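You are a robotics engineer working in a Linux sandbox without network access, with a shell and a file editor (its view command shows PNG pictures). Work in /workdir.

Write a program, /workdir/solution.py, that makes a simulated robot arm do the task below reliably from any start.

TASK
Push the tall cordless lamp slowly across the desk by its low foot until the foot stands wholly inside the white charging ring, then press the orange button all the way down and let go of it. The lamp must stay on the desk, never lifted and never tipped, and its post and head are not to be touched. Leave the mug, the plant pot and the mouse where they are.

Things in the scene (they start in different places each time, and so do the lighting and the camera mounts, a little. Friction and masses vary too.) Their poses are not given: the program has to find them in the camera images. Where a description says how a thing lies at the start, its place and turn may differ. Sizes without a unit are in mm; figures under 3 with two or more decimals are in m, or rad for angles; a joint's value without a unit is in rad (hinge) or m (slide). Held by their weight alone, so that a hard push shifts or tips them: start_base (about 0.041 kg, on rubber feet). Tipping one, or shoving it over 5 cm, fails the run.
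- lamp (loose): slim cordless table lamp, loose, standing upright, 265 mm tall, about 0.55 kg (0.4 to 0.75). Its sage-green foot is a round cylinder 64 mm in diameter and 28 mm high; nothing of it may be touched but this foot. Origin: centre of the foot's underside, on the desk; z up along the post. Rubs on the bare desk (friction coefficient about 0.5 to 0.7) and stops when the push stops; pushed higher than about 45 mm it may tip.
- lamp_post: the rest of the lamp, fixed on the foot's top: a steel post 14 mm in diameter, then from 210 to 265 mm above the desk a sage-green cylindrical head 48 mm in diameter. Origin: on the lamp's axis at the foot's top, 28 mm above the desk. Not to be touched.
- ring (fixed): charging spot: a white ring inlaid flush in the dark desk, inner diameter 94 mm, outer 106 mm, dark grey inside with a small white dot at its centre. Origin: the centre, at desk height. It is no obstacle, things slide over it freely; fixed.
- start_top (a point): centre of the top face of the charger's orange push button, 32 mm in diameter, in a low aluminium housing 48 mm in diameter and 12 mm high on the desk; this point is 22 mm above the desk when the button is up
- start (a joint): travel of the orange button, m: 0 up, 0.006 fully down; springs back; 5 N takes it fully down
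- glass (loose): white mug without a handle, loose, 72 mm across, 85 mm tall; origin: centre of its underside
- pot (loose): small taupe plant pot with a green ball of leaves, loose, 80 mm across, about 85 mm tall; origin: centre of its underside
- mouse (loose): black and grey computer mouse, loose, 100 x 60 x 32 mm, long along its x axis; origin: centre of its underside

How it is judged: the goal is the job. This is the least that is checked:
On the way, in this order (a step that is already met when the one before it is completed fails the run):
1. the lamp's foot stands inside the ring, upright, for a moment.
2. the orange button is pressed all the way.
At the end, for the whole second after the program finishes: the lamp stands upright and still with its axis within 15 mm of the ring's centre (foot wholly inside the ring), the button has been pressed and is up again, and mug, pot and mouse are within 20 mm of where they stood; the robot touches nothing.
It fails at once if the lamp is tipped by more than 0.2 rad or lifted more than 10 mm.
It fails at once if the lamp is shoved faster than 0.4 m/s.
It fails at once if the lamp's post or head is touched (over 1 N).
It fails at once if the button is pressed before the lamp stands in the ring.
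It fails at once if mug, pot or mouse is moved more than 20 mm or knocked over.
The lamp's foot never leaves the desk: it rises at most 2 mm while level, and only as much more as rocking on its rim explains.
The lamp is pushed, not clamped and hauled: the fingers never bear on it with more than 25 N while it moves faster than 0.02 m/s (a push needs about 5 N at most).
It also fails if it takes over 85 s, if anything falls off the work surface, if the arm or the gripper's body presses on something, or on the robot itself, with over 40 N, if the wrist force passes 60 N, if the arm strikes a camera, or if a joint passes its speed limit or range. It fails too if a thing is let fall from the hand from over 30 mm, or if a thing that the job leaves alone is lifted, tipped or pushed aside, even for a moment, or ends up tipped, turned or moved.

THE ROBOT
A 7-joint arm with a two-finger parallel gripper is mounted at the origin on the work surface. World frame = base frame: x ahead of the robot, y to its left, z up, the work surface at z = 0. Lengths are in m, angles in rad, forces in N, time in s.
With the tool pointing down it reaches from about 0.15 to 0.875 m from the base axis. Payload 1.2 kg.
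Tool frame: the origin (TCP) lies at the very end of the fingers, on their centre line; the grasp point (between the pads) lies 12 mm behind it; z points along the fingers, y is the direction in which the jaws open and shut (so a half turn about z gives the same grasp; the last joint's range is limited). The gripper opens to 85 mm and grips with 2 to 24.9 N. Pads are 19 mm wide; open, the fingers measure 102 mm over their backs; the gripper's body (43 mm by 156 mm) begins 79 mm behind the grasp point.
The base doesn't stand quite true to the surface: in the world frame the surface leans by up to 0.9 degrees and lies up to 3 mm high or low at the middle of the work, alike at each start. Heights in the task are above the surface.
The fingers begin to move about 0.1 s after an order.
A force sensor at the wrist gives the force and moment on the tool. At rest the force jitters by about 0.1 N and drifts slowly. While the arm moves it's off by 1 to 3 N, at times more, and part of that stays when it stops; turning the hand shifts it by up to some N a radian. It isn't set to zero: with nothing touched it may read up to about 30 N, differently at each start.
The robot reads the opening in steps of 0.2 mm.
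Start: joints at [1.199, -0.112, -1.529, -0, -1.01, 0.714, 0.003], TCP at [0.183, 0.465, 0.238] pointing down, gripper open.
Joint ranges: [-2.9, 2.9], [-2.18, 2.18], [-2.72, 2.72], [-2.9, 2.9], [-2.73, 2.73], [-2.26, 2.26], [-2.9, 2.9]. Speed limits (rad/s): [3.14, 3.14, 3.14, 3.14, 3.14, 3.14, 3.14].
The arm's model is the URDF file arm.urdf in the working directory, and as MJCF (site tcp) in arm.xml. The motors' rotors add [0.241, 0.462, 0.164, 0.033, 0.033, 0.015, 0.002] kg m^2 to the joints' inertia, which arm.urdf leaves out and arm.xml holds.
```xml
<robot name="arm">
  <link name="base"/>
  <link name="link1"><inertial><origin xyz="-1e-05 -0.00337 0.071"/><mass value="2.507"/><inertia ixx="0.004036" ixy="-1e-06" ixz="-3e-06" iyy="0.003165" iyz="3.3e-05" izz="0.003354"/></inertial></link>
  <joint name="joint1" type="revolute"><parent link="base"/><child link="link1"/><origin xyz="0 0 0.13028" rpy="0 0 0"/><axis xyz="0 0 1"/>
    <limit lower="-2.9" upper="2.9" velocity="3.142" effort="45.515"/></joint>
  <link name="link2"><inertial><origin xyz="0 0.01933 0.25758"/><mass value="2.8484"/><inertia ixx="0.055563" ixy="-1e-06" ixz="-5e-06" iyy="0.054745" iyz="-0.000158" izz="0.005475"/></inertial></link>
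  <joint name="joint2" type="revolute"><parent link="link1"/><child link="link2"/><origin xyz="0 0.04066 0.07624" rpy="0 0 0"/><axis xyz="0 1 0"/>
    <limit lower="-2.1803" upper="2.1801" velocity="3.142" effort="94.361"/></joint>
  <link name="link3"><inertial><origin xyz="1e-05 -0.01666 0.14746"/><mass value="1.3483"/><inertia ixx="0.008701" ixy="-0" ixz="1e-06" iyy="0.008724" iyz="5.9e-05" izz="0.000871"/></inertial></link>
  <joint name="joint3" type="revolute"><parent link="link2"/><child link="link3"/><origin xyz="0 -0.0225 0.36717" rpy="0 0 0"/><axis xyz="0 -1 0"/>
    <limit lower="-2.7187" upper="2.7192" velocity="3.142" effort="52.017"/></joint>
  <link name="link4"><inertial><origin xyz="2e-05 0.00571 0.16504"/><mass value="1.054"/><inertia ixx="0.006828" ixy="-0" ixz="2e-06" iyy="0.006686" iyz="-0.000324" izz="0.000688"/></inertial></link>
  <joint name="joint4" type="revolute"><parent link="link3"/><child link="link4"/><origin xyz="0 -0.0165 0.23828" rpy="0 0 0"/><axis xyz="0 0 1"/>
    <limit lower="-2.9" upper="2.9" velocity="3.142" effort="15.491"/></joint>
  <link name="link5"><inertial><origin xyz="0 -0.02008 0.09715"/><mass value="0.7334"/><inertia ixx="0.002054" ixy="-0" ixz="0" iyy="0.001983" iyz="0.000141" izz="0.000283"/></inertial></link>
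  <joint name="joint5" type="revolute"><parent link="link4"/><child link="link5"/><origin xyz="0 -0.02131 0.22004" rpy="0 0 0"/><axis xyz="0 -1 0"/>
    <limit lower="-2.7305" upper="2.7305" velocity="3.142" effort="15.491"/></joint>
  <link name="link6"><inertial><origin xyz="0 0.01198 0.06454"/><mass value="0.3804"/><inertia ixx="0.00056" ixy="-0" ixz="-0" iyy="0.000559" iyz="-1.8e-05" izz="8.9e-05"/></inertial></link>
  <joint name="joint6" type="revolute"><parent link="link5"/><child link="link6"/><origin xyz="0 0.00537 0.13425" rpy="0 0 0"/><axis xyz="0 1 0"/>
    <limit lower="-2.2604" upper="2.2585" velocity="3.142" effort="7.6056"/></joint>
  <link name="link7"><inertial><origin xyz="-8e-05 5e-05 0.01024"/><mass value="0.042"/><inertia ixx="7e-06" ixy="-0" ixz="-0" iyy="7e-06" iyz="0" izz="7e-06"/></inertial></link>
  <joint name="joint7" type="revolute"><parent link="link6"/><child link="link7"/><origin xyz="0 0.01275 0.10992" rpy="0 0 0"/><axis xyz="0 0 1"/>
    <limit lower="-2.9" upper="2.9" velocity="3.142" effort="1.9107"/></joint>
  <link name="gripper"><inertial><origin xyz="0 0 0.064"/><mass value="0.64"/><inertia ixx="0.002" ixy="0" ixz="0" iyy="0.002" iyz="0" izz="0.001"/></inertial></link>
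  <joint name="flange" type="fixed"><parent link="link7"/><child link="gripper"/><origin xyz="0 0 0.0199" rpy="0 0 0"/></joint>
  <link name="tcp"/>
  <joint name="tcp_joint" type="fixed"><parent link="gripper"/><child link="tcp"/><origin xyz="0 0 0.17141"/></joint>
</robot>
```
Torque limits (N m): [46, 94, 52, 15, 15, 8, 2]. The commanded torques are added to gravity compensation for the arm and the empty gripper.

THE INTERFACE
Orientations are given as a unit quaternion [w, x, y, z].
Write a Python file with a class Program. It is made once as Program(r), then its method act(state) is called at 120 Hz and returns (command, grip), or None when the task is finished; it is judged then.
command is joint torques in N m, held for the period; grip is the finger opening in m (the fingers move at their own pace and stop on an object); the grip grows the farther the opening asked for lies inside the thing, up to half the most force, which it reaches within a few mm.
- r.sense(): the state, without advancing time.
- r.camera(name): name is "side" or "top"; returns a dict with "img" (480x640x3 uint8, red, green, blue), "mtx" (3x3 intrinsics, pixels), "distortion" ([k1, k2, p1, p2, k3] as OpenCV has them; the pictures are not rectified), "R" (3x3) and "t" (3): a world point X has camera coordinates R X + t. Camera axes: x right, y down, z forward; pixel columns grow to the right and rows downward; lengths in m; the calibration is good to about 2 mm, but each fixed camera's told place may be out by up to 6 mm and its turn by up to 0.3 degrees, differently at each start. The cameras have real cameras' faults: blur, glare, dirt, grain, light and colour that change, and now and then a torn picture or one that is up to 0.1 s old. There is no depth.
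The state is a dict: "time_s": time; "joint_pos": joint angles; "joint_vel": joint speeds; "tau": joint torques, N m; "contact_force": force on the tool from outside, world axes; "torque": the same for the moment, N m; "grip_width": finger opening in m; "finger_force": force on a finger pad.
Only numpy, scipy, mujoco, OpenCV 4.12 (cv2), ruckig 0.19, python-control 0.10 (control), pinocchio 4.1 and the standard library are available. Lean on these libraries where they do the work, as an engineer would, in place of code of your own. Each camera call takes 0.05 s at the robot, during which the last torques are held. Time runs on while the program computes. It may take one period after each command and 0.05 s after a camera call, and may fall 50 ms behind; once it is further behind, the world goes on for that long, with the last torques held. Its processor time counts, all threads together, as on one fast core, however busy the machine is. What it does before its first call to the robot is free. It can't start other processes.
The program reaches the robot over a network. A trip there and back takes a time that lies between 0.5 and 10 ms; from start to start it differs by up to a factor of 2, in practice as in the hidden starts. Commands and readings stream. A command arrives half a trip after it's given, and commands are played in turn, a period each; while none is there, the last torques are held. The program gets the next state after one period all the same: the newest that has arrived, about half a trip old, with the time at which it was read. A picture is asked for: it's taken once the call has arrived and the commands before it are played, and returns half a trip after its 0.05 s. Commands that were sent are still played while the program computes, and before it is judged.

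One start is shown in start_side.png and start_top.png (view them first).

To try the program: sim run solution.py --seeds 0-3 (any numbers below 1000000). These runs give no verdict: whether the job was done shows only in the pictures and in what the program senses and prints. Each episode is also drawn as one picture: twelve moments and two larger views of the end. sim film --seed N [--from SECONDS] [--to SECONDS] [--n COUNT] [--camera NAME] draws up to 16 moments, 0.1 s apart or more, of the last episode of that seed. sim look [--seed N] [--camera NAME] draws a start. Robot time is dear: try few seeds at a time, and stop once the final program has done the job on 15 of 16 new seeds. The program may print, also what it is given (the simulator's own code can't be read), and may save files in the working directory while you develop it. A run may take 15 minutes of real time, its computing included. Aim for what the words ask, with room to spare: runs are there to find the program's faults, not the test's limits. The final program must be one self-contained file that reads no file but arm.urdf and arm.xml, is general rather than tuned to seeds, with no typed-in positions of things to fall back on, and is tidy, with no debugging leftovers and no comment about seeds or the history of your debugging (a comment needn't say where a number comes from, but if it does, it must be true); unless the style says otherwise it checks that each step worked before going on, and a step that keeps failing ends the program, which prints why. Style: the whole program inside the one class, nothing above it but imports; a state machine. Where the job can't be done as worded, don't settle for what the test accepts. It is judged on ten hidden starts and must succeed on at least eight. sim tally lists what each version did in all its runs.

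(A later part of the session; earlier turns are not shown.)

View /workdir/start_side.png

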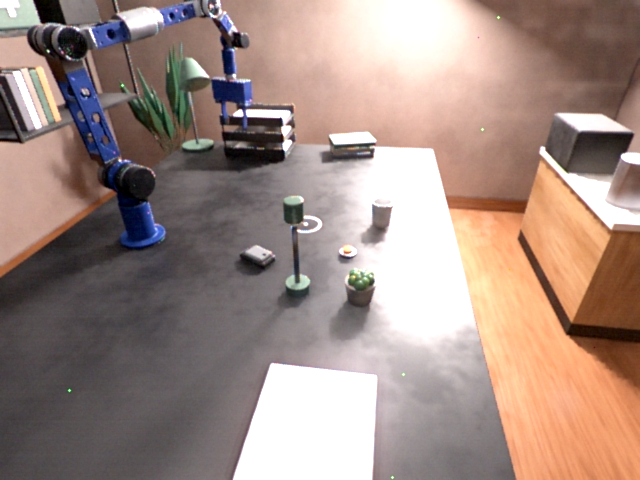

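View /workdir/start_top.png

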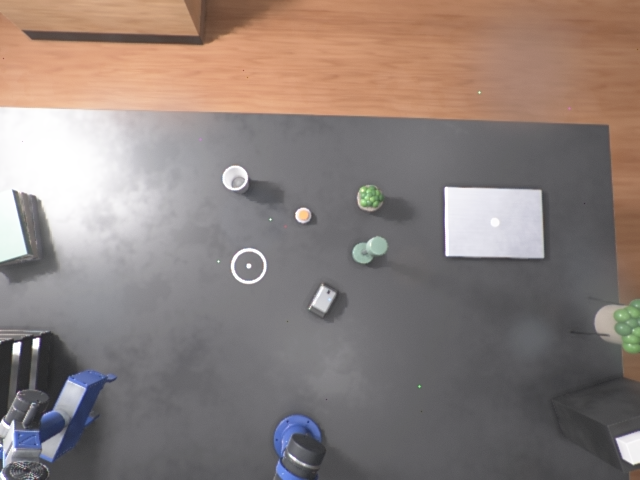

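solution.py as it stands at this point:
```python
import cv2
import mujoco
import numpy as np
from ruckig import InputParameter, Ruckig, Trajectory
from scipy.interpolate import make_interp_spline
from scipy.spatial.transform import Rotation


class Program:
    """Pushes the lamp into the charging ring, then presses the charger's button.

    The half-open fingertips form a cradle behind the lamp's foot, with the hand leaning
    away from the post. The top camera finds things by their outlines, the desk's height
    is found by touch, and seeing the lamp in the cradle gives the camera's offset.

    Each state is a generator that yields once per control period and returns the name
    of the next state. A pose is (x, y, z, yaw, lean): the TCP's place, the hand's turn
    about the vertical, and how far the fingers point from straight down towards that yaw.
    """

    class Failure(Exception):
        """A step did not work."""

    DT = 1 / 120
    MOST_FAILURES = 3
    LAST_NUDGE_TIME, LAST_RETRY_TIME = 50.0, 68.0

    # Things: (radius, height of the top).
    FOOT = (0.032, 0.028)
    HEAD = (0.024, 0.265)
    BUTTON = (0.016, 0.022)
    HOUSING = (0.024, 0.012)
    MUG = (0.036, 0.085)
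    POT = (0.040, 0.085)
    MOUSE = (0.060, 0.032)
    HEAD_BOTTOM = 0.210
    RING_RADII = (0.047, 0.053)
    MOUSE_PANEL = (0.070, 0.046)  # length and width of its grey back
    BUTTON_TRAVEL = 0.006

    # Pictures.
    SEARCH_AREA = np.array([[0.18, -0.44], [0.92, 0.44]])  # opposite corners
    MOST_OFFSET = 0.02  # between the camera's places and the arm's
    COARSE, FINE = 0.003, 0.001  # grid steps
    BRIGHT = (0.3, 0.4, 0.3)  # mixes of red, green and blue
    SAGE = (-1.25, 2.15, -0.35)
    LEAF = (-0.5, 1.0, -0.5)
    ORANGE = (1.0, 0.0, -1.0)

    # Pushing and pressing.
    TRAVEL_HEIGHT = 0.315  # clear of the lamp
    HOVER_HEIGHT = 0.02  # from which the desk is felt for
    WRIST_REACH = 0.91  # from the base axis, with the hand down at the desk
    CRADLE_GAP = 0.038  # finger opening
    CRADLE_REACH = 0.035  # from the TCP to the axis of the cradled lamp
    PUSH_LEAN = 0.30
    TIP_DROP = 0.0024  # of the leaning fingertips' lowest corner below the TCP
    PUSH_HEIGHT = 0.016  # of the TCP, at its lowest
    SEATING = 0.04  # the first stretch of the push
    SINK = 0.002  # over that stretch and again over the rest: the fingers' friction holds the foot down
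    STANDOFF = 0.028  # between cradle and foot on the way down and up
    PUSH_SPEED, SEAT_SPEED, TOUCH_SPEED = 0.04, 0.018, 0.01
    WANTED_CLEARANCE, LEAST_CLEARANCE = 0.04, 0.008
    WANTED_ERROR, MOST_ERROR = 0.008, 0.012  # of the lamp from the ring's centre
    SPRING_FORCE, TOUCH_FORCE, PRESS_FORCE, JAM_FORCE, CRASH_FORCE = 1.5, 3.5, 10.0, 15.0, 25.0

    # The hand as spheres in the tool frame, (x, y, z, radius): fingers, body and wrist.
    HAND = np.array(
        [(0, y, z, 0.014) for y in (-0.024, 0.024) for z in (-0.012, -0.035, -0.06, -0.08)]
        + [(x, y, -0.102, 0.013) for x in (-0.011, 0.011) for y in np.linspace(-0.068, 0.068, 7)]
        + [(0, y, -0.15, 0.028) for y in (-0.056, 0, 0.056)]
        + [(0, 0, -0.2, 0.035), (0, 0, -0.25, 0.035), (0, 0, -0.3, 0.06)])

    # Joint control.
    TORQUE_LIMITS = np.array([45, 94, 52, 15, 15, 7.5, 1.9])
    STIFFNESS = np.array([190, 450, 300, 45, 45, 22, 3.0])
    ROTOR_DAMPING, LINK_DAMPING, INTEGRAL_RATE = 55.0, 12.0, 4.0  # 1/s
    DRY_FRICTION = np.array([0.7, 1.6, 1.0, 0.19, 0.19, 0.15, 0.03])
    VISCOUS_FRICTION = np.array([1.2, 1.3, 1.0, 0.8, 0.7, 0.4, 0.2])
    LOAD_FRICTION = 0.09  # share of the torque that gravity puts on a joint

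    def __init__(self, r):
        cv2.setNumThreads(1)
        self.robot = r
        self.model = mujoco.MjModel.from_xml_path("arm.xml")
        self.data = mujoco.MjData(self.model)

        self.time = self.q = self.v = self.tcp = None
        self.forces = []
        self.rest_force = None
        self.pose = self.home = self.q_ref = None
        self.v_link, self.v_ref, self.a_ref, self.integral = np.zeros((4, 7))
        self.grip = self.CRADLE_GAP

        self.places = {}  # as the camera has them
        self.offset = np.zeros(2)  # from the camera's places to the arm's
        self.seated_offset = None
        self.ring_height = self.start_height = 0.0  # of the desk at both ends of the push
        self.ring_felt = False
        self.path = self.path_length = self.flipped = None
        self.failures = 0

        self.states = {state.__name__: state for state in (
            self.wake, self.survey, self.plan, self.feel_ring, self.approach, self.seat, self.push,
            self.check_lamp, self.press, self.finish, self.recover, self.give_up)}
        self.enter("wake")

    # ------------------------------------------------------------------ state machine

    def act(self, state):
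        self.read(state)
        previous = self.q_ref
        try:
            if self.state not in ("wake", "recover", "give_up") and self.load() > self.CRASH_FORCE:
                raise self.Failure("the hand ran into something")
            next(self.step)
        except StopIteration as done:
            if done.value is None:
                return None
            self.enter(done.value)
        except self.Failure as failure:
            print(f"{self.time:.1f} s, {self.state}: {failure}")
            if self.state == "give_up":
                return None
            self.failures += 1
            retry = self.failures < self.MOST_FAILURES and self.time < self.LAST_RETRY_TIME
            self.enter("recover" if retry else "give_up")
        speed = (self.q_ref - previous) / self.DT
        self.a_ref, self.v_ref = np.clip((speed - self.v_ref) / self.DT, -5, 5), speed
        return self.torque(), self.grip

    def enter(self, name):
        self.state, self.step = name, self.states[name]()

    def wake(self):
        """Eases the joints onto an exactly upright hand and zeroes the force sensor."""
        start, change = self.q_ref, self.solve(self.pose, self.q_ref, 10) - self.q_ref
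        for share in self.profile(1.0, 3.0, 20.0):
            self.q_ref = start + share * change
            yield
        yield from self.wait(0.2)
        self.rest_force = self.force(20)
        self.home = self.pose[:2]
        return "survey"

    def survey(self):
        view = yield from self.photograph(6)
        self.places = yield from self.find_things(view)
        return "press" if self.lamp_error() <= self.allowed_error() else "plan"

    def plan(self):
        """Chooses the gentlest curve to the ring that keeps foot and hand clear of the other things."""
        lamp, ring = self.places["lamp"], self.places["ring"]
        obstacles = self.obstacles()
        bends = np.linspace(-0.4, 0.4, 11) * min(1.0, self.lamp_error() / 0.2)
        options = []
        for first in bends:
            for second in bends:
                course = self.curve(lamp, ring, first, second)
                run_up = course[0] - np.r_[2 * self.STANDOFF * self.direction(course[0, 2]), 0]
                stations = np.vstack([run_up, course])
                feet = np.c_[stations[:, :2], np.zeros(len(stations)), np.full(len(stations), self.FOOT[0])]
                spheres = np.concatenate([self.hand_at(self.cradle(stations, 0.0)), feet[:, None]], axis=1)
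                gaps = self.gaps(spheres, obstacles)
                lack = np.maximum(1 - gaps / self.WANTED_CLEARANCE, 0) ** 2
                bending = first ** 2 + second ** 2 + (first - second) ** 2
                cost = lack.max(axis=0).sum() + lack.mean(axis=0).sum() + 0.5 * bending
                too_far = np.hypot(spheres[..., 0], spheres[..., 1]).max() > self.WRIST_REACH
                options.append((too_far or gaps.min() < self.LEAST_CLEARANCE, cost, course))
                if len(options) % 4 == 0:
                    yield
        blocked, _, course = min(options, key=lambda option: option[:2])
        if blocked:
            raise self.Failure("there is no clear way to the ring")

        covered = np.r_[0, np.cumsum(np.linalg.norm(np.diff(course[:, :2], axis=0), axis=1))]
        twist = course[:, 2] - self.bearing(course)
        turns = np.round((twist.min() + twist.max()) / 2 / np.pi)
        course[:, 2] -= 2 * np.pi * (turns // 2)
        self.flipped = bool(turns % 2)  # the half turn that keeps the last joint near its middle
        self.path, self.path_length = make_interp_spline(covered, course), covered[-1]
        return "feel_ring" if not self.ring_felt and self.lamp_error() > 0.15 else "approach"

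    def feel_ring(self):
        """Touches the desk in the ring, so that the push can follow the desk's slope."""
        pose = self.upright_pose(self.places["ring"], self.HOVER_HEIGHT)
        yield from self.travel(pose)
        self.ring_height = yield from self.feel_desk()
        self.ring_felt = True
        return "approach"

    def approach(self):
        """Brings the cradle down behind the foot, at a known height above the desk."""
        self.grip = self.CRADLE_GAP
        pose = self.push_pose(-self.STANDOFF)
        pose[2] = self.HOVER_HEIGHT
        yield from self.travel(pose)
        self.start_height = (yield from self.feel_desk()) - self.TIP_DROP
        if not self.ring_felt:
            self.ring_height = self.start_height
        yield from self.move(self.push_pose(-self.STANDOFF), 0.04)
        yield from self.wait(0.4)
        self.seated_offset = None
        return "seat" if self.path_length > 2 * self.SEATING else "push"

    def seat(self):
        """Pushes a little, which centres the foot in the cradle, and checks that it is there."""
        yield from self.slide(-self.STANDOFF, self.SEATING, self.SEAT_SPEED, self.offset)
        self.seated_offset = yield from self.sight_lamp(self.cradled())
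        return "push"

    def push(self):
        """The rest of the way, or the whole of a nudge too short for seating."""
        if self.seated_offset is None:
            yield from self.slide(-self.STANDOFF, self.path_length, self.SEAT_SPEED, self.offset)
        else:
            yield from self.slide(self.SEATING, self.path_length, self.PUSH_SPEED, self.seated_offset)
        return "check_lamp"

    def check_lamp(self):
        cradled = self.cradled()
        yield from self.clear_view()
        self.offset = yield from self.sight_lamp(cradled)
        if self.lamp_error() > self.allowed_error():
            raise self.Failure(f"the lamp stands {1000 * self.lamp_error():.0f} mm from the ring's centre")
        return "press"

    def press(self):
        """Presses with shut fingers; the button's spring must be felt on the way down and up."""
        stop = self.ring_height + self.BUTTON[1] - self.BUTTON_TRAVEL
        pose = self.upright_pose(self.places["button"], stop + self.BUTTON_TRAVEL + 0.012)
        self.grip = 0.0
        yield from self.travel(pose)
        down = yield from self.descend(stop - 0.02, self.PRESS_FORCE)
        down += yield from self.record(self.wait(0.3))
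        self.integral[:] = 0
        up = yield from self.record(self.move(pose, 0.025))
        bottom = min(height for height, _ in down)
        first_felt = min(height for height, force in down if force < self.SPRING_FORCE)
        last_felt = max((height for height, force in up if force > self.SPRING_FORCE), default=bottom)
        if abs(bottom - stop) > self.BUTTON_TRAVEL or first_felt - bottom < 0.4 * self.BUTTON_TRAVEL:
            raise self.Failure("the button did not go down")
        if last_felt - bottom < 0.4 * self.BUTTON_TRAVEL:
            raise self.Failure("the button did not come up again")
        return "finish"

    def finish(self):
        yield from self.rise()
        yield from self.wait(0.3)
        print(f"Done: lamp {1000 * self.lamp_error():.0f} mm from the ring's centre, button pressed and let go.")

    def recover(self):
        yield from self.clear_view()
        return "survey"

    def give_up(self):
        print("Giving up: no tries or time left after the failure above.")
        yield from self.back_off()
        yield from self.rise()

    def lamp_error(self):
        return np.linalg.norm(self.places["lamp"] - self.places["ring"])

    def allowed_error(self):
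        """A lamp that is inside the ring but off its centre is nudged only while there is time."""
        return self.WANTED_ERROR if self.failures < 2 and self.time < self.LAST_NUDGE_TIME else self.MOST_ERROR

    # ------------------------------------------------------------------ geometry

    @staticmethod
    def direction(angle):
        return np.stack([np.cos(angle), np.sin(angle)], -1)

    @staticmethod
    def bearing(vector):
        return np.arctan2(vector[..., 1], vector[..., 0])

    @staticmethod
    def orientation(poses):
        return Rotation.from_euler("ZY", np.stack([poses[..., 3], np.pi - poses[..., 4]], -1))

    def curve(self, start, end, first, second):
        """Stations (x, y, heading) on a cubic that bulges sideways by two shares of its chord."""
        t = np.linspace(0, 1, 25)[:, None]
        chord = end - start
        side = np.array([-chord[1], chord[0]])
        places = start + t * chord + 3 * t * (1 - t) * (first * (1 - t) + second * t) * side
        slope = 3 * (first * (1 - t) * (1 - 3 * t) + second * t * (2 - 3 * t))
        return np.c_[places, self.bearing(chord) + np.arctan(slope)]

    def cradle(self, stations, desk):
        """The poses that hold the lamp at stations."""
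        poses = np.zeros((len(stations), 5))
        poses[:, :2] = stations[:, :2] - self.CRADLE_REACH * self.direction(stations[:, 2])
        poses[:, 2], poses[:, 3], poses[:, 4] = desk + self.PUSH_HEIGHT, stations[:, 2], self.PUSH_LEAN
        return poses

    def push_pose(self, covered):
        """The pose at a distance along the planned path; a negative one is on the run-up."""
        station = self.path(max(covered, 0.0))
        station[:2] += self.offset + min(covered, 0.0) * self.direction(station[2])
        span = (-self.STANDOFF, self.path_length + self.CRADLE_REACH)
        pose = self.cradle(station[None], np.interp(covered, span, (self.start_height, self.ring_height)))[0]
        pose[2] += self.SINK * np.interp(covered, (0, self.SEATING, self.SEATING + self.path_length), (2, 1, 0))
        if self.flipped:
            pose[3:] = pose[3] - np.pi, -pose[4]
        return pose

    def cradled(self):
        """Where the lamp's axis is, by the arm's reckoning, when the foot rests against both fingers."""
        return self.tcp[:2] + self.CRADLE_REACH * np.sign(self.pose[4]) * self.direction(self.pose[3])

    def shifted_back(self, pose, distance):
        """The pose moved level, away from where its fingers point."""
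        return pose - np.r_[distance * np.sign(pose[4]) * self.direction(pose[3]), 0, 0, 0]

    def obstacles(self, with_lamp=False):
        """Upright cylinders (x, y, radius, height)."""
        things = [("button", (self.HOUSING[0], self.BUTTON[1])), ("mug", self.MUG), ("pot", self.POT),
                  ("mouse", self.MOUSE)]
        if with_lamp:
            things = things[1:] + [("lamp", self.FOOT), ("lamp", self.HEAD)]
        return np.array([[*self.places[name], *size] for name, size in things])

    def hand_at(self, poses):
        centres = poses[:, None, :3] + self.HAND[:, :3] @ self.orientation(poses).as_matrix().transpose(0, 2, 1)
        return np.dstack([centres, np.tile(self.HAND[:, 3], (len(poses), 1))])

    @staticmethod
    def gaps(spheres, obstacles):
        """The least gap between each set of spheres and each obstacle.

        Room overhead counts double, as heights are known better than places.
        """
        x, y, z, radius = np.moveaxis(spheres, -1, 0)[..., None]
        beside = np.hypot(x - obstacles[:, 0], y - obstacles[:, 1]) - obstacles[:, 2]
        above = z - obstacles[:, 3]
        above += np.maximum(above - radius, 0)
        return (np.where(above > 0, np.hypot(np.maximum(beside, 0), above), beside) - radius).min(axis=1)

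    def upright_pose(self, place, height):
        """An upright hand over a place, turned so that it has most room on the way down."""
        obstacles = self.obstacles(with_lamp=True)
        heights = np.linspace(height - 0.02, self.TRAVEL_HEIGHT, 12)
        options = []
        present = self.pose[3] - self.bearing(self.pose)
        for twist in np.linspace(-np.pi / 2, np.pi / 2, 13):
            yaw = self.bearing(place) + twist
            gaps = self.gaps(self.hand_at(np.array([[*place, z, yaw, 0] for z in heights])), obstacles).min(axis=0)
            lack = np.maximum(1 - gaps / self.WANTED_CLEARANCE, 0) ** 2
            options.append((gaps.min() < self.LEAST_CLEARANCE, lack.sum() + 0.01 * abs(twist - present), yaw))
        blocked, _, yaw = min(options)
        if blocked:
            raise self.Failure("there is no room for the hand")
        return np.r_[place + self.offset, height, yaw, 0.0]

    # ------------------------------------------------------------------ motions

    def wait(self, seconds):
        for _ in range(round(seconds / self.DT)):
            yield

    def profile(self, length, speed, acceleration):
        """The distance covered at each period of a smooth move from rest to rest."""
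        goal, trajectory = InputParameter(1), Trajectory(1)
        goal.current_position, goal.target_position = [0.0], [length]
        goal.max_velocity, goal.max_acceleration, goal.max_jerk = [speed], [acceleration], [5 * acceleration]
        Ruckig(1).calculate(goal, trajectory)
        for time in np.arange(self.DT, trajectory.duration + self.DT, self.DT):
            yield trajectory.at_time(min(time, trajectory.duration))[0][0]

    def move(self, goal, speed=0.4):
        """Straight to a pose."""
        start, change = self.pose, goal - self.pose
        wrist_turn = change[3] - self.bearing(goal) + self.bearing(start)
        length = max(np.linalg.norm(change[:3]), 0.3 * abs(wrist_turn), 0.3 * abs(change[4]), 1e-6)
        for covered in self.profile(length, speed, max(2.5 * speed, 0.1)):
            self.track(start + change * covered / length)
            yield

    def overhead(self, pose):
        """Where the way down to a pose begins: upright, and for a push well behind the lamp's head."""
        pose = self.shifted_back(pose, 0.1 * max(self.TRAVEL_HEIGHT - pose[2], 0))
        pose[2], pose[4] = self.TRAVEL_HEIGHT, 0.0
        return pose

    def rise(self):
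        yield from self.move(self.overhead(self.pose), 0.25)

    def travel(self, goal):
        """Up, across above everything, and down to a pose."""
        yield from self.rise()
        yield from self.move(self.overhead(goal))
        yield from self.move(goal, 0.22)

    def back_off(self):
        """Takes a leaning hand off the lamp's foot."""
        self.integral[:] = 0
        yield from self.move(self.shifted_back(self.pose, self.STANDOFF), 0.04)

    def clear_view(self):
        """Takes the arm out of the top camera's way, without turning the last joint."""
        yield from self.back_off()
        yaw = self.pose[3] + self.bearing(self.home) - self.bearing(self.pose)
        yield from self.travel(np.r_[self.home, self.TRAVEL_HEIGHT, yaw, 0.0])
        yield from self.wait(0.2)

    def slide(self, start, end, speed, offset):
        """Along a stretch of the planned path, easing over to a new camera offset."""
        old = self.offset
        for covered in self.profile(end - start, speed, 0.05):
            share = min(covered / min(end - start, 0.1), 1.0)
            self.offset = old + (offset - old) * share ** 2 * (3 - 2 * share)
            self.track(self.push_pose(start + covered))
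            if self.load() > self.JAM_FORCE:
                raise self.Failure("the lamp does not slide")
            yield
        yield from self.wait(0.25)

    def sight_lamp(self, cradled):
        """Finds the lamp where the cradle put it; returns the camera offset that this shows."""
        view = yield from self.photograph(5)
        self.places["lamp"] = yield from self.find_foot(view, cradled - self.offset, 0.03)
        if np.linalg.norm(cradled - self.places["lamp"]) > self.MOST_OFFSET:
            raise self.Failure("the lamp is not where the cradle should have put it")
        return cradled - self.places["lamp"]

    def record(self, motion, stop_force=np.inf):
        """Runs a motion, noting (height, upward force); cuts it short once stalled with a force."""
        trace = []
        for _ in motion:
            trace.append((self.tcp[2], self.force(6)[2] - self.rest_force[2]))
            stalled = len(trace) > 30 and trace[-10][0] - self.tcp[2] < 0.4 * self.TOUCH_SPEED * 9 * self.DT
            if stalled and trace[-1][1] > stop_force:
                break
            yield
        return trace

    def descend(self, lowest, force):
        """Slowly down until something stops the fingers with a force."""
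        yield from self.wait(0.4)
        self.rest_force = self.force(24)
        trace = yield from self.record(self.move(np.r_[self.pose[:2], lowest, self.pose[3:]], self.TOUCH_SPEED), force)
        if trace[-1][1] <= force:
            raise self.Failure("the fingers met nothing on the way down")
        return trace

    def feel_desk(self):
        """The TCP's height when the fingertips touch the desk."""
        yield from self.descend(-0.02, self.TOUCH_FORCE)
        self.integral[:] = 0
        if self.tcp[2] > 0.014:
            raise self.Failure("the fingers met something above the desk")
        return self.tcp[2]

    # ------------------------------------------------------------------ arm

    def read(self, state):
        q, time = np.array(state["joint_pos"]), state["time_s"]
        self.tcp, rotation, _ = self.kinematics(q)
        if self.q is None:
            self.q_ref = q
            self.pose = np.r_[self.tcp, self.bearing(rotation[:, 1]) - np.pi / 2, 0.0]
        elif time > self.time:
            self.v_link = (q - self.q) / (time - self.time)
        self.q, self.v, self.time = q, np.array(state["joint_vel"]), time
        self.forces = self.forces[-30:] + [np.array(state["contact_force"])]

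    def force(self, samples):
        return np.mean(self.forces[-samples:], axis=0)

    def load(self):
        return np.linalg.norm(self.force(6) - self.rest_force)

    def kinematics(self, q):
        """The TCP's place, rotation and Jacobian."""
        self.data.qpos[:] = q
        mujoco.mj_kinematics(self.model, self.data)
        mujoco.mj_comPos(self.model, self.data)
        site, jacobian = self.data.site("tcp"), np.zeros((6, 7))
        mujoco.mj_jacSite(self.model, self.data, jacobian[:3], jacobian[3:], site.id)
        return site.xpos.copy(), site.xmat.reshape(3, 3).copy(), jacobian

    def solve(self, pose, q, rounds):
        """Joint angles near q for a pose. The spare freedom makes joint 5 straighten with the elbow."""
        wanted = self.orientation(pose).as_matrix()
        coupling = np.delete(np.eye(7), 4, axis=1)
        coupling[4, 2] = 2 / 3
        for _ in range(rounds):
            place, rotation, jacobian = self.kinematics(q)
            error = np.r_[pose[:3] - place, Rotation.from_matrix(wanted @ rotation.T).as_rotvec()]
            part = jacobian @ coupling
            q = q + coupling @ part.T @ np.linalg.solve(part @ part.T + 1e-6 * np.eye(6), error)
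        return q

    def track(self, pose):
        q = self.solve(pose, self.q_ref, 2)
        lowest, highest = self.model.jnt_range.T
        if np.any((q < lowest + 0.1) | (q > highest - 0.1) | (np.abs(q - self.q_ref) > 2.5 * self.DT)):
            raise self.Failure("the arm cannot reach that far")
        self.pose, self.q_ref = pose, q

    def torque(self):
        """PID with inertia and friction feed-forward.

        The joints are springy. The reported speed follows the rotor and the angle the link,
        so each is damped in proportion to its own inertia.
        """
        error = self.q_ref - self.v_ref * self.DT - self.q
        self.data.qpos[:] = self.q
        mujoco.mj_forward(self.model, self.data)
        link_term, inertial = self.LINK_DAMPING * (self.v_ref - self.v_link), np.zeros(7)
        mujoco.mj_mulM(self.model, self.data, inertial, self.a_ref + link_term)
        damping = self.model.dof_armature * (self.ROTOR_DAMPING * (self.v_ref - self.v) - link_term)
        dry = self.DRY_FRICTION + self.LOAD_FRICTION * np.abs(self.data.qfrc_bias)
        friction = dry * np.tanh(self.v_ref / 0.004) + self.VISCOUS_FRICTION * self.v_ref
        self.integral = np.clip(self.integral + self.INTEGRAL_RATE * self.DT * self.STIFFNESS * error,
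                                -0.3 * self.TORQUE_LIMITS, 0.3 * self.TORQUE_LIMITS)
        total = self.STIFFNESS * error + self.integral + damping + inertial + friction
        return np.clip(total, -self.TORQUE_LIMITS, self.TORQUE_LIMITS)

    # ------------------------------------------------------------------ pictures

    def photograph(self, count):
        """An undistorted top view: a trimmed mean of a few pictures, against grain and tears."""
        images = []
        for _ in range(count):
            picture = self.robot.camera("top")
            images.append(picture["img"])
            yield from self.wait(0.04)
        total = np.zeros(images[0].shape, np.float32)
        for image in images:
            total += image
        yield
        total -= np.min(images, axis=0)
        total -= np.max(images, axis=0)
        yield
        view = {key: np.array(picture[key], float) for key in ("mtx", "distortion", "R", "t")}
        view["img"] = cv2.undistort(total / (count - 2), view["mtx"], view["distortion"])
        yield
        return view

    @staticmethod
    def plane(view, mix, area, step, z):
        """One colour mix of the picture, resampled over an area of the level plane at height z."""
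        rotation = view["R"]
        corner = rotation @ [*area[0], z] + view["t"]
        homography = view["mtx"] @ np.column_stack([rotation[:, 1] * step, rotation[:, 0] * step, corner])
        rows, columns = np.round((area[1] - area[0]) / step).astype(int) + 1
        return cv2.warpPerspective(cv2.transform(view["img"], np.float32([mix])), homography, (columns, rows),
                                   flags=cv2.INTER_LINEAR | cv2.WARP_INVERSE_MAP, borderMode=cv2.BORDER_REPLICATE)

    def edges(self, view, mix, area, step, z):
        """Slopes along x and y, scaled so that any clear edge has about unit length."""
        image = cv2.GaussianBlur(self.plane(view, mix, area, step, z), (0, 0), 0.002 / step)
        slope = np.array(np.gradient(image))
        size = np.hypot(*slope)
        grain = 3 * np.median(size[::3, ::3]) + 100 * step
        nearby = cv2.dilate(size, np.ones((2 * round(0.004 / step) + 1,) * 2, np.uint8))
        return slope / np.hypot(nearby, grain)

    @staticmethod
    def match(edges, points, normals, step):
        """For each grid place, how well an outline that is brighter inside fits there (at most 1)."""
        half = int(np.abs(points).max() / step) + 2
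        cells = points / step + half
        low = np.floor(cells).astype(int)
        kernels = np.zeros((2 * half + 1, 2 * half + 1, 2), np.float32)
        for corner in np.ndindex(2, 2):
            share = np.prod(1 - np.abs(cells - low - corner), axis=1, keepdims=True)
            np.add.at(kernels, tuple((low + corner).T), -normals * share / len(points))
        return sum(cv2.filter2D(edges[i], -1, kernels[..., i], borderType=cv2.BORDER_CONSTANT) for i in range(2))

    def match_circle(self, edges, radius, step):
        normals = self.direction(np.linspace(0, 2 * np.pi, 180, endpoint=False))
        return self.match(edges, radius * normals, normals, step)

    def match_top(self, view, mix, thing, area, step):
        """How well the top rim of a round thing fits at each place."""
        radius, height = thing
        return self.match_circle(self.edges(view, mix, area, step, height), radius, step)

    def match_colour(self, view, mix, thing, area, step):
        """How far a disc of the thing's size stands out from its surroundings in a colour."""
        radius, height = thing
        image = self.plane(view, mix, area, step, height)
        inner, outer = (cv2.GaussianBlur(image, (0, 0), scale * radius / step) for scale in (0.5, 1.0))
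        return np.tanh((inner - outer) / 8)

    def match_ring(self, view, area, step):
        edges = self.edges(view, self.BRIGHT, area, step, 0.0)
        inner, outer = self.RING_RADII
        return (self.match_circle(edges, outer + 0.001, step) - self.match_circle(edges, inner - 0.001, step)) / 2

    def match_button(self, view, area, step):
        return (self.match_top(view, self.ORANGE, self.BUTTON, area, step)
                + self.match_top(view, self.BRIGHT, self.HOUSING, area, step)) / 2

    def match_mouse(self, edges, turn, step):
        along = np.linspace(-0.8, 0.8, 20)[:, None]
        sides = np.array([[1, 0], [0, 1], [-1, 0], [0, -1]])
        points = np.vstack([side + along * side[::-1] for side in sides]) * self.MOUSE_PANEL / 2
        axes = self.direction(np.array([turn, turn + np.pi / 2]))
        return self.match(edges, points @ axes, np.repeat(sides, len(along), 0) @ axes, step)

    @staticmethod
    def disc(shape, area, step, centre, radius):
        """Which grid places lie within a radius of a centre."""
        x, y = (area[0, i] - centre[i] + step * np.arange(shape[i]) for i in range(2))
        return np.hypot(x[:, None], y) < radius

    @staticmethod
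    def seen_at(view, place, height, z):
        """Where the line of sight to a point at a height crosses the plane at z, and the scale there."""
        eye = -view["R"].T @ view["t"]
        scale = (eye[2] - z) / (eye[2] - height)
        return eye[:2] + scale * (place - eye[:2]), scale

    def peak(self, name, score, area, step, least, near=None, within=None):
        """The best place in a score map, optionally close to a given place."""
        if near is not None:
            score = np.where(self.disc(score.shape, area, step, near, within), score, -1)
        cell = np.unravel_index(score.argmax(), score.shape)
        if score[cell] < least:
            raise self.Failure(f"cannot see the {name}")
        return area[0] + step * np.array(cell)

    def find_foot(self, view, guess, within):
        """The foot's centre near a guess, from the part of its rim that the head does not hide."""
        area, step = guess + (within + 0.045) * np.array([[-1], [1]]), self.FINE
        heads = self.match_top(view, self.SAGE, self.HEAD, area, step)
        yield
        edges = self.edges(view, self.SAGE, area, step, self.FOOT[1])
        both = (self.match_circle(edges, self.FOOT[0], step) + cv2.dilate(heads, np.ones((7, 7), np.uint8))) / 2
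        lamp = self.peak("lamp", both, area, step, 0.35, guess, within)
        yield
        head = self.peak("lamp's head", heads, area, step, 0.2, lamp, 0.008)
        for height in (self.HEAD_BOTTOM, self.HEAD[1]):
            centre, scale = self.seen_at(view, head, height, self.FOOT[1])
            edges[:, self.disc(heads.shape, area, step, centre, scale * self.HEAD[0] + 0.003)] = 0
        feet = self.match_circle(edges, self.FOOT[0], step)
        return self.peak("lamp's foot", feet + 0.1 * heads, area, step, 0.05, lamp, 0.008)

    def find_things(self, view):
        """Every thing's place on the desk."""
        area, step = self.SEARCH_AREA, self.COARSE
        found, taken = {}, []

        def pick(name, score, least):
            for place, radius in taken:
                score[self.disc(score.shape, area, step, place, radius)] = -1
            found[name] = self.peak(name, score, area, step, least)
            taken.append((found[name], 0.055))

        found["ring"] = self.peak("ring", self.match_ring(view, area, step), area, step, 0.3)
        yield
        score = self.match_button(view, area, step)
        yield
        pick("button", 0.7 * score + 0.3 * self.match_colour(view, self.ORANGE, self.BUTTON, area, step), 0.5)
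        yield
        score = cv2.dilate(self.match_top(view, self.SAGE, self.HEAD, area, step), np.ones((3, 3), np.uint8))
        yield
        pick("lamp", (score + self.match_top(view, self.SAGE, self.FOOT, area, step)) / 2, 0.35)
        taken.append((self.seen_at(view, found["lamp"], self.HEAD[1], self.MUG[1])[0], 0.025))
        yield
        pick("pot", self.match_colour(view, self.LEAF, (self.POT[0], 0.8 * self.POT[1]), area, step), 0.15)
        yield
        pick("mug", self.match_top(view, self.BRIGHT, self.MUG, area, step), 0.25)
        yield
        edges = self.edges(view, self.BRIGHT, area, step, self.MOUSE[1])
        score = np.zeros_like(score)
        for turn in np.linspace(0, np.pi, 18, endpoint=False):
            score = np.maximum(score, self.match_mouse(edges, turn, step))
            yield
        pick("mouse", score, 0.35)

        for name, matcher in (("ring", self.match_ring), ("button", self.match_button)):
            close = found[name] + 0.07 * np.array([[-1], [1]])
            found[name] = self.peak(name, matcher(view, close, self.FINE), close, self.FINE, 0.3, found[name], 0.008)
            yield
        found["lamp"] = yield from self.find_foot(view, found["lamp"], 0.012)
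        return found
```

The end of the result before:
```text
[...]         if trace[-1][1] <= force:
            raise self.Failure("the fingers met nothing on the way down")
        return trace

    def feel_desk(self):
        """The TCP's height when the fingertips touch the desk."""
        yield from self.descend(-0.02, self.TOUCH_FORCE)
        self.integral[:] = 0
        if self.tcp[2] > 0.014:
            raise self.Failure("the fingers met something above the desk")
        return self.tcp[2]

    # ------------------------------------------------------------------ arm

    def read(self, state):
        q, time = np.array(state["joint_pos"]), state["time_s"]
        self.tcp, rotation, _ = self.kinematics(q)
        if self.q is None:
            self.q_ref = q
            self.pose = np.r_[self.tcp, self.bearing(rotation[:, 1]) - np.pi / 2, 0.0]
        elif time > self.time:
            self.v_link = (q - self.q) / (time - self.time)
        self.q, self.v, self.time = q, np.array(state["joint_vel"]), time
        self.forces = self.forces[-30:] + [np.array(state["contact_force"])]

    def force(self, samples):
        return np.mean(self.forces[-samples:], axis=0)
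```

```bash
cd /workdir; python - <<'E'
s=open('solution.py').read()
a=s.index("    def cradled(self)"); b=s.index("    def obstacles(")
s=s[:a]+'''    def facing(self, pose):
        """The level direction in which the cradle faces; it shrinks to nothing for an upright hand."""
        return pose[4] / self.PUSH_LEAN * self.direction(pose[3])

    def cradled(self):
        """Where the lamp's axis is, by the arm's reckoning, when the foot rests against both fingers."""
        return self.tcp[:2] + self.CRADLE_REACH * self.facing(self.pose)

    def shifted_back(self, pose, distance):
        return pose - np.r_[distance * self.facing(pose), 0, 0, 0]

'''+s[b:]
s=s.replace("# of the TCP, at its lowest","# of the TCP above the desk, before SINK is added")
open('solution.py','w').write(s)
E
sim run solution.py --seeds 5000-5007
```

```text
seed 5000: ran (52.19 s)
  peaks (forces smoothed over 0.04 s; joint_speed as a share of its limit): {'wrist_N': 10.79, 'joint_speed': 0.44}
  printed:
    Done: lamp 4 mm from the ring's centre, button pressed and let go.
seed 5001: ran (52.18 s, 0.05 s of it while the program computed)
  peaks (forces smoothed over 0.04 s; joint_speed as a share of its limit): {'wrist_N': 11.08, 'joint_speed': 0.34}
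  printed:
    Done: lamp 3 mm from the ring's centre, button pressed and let go.
seed 5002: ran (51.67 s)
  peaks (forces smoothed over 0.04 s; joint_speed as a share of its limit): {'wrist_N': 10.71, 'joint_speed': 0.33}
  printed:
    Done: lamp 2 mm from the ring's centre, button pressed and let go.
seed 5003: ran (52.04 s)
  peaks (forces smoothed over 0.04 s; joint_speed as a share of its limit): {'wrist_N': 10.9, 'joint_speed': 0.47}
  printed:
    Done: lamp 1 mm from the ring's centre, button pressed and let go.
seed 5004: ran (52.48 s, 0.05 s of it while the program computed)
  peaks (forces smoothed over 0.04 s; joint_speed as a share of its limit): {'wrist_N': 10.62, 'joint_speed': 0.35}
  printed:
    Done: lamp 6 mm from the ring's centre, button pressed and let go.
seed 5005: ran (53.64 s)
  peaks (forces smoothed over 0.04 s; joint_speed as a share of its limit): {'wrist_N': 10.85, 'joint_speed': 0.34}
  printed:
    Done: lamp 3 mm from the ring's centre, button pressed and let go.
seed 5006: ran (51.1 s)
  peaks (forces smoothed over 0.04 s; joint_speed as a share of its limit): {'wrist_N': 10.89, 'joint_speed': 0.46}
  printed:
    Done: lamp 2 mm from the ring's centre, button pressed and let go.
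seed 5007: ran (50.73 s)
  peaks (forces smoothed over 0.04 s; joint_speed as a share of its limit): {'wrist_N': 10.63, 'joint_speed': 0.29}
  printed:
    Done: lamp 3 mm from the ring's centre, button pressed and let go.
seed 5000 drawn, picture: /workdir/pics/film_34_5000.png
seed 5001 drawn, picture: /workdir/pics/film_34_5001.png
seed 5002 drawn, picture: /workdir/pics/film_34_5002.png
seed 5003 drawn, picture: /workdir/pics/film_34_5003.png
seed 5004 drawn, picture: /workdir/pics/film_34_5004.png
seed 5005 drawn, picture: /workdir/pics/film_34_5005.png
seed 5006 drawn, picture: /workdir/pics/film_34_5006.png
seed 5007 drawn, picture: /workdir/pics/film_34_5007.png
8 run
```

```bash
cd /workdir; sim run solution.py --seeds 5008-5015 | grep -v drawn; sim tally | tail -3; python - <<'E'
import cv2,glob,numpy as np
T=[]
for s in range(5000,5016):
    im=cv2.imread(glob.glob('pics/film_*_%d.png'%s)[0]); c=cv2.resize(im[805:985,180:420],None,fx=2,fy=2,interpolation=cv2.INTER_CUBIC); cv2.putText(c,str(s),(5,350),0,.7,(0,255,255),2); T.append(c)
cv2.imwrite('T.png',np.vstack([np.hstack(T[i:i+4]) for i in range(0,16,4)]))
E
sim film --seed 5004 --from 18 --to 37 --n 9
```

View /workdir/T.png

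```text
seed 5008: ran (54.07 s, 0.05 s of it while the program computed)
  peaks (forces smoothed over 0.04 s; joint_speed as a share of its limit): {'wrist_N': 10.97, 'joint_speed': 0.44}
  printed:
    Done: lamp 2 mm from the ring's centre, button pressed and let go.
seed 5009: ran (50.83 s)
  peaks (forces smoothed over 0.04 s; joint_speed as a share of its limit): {'wrist_N': 10.86, 'joint_speed': 0.46}
  printed:
    Done: lamp 0 mm from the ring's centre, button pressed and let go.
seed 5010: ran (53.73 s)
  peaks (forces smoothed over 0.04 s; joint_speed as a share of its limit): {'wrist_N': 10.3, 'joint_speed': 0.44}
  printed:
    Done: lamp 3 mm from the ring's centre, button pressed and let go.
seed 5011: ran (52.45 s)
  peaks (forces smoothed over 0.04 s; joint_speed as a share of its limit): {'wrist_N': 10.54, 'joint_speed': 0.44}
  printed:
    Done: lamp 1 mm from the ring's centre, button pressed and let go.
seed 5012: ran (52.19 s)
  peaks (forces smoothed over 0.04 s; joint_speed as a share of its limit): {'wrist_N': 10.65, 'joint_speed': 0.33}
  printed:
    Done: lamp 2 mm from the ring's centre, button pressed and let go.
seed 5013: ran (49.14 s)
  peaks (forces smoothed over 0.04 s; joint_speed as a share of its limit): {'wrist_N': 10.64, 'joint_speed': 0.46}
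  printed:
    Done: lamp 2 mm from the ring's centre, button pressed and let go.
seed 5014: ran (52.73 s)
  peaks (forces smoothed over 0.04 s; joint_speed as a share of its limit): {'wrist_N': 10.81, 'joint_speed': 0.44}
  printed:
    Done: lamp 3 mm from the ring's centre, button pressed and let go.
seed 5015: ran (54.74 s)
  peaks (forces smoothed over 0.04 s; joint_speed as a share of its limit): {'wrist_N': 10.52, 'joint_speed': 0.44}
  printed:
    Done: lamp 2 mm from the ring's centre, button pressed and let go.
8 run
version 6, dev.py: 4 runs, on seeds 144-147; peak wrist force 11 N, highest fall 0 mm, largest shift of a thing to be left alone 0 mm
version 7, dev2.py: 2 runs, on seeds 0-1; peak wrist force 11 N, highest fall 0 mm, largest shift of a thing to be left alone 0 mm
version 8, solution.py as it stands: 16 runs, on seeds 5000-5015; peak wrist force 11 N, highest fall 0 mm, largest shift of a thing to be left alone 0 mm
picture: /workdir/pics/part_1_5004.png
```

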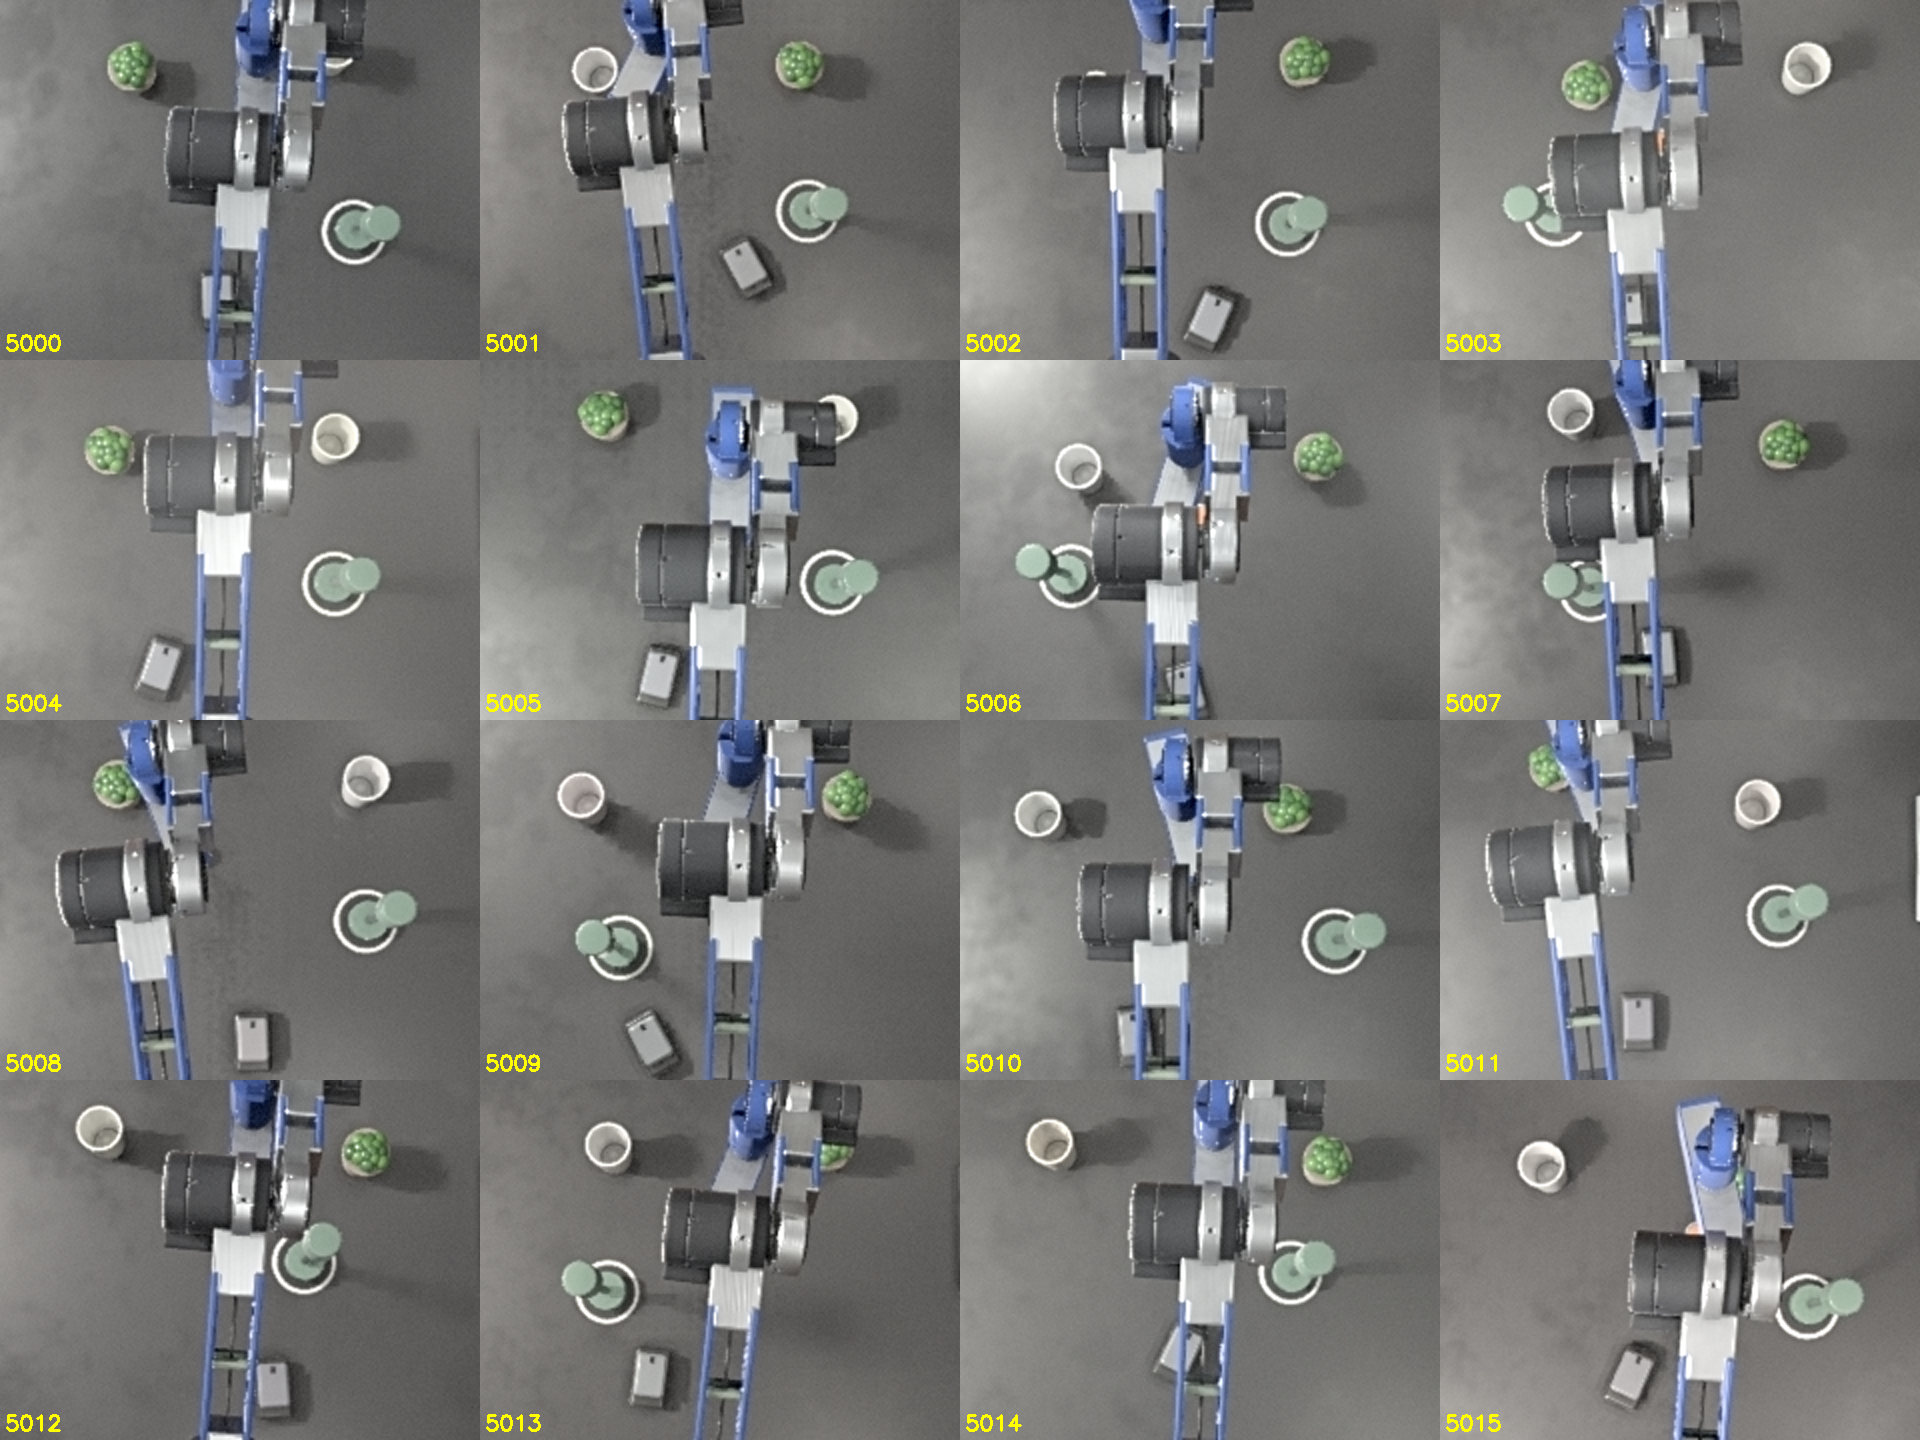

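View /workdir/pics/part_1_5004.png

```bash
cd /workdir; mkdir -p scratch; mv an.py cap.py dev.py dev2.py exp1.py fit.py mix.py pl.py pl2.py pot.py r.txt tilt.py tp.py tv.py view.py vis.py S.png T.png data scratch/; grep -n -i "seed\|debug\|open(\|print(" solution.py; ls; sim tally | tail -1
```

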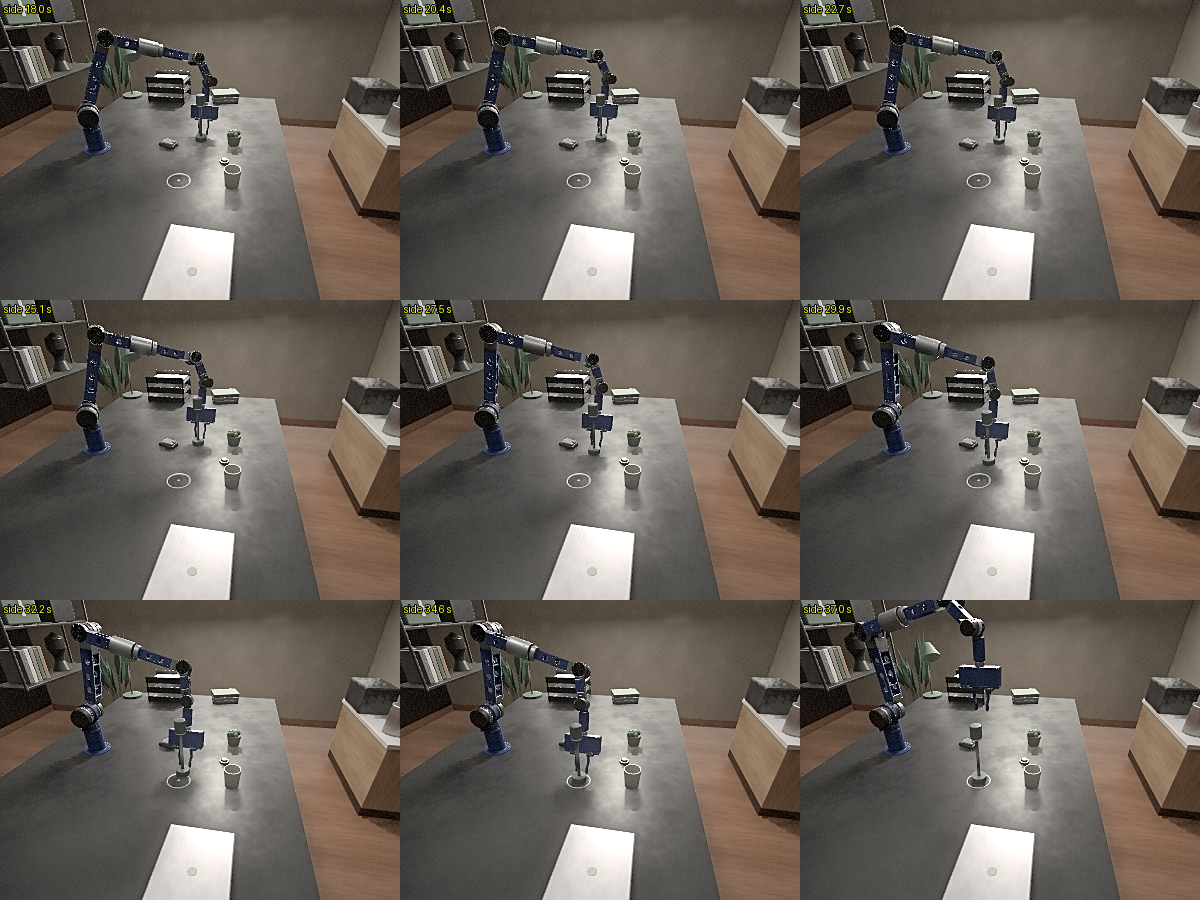

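```text
122:            print(f"{self.time:.1f} s, {self.state}: {failure}")
250:        print(f"Done: lamp {1000 * self.lamp_error():.0f} mm from the ring's centre, button pressed and let go.")
257:        print("Giving up: no tries or time left after the failure above.")
arm.urdf
arm.xml
pics
scratch
solution.py
start_side.png
start_top.png
version 8, solution.py as it stands: 16 runs, on seeds 5000-5015; peak wrist force 11 N, highest fall 0 mm, largest shift of a thing to be left alone 0 mm
```

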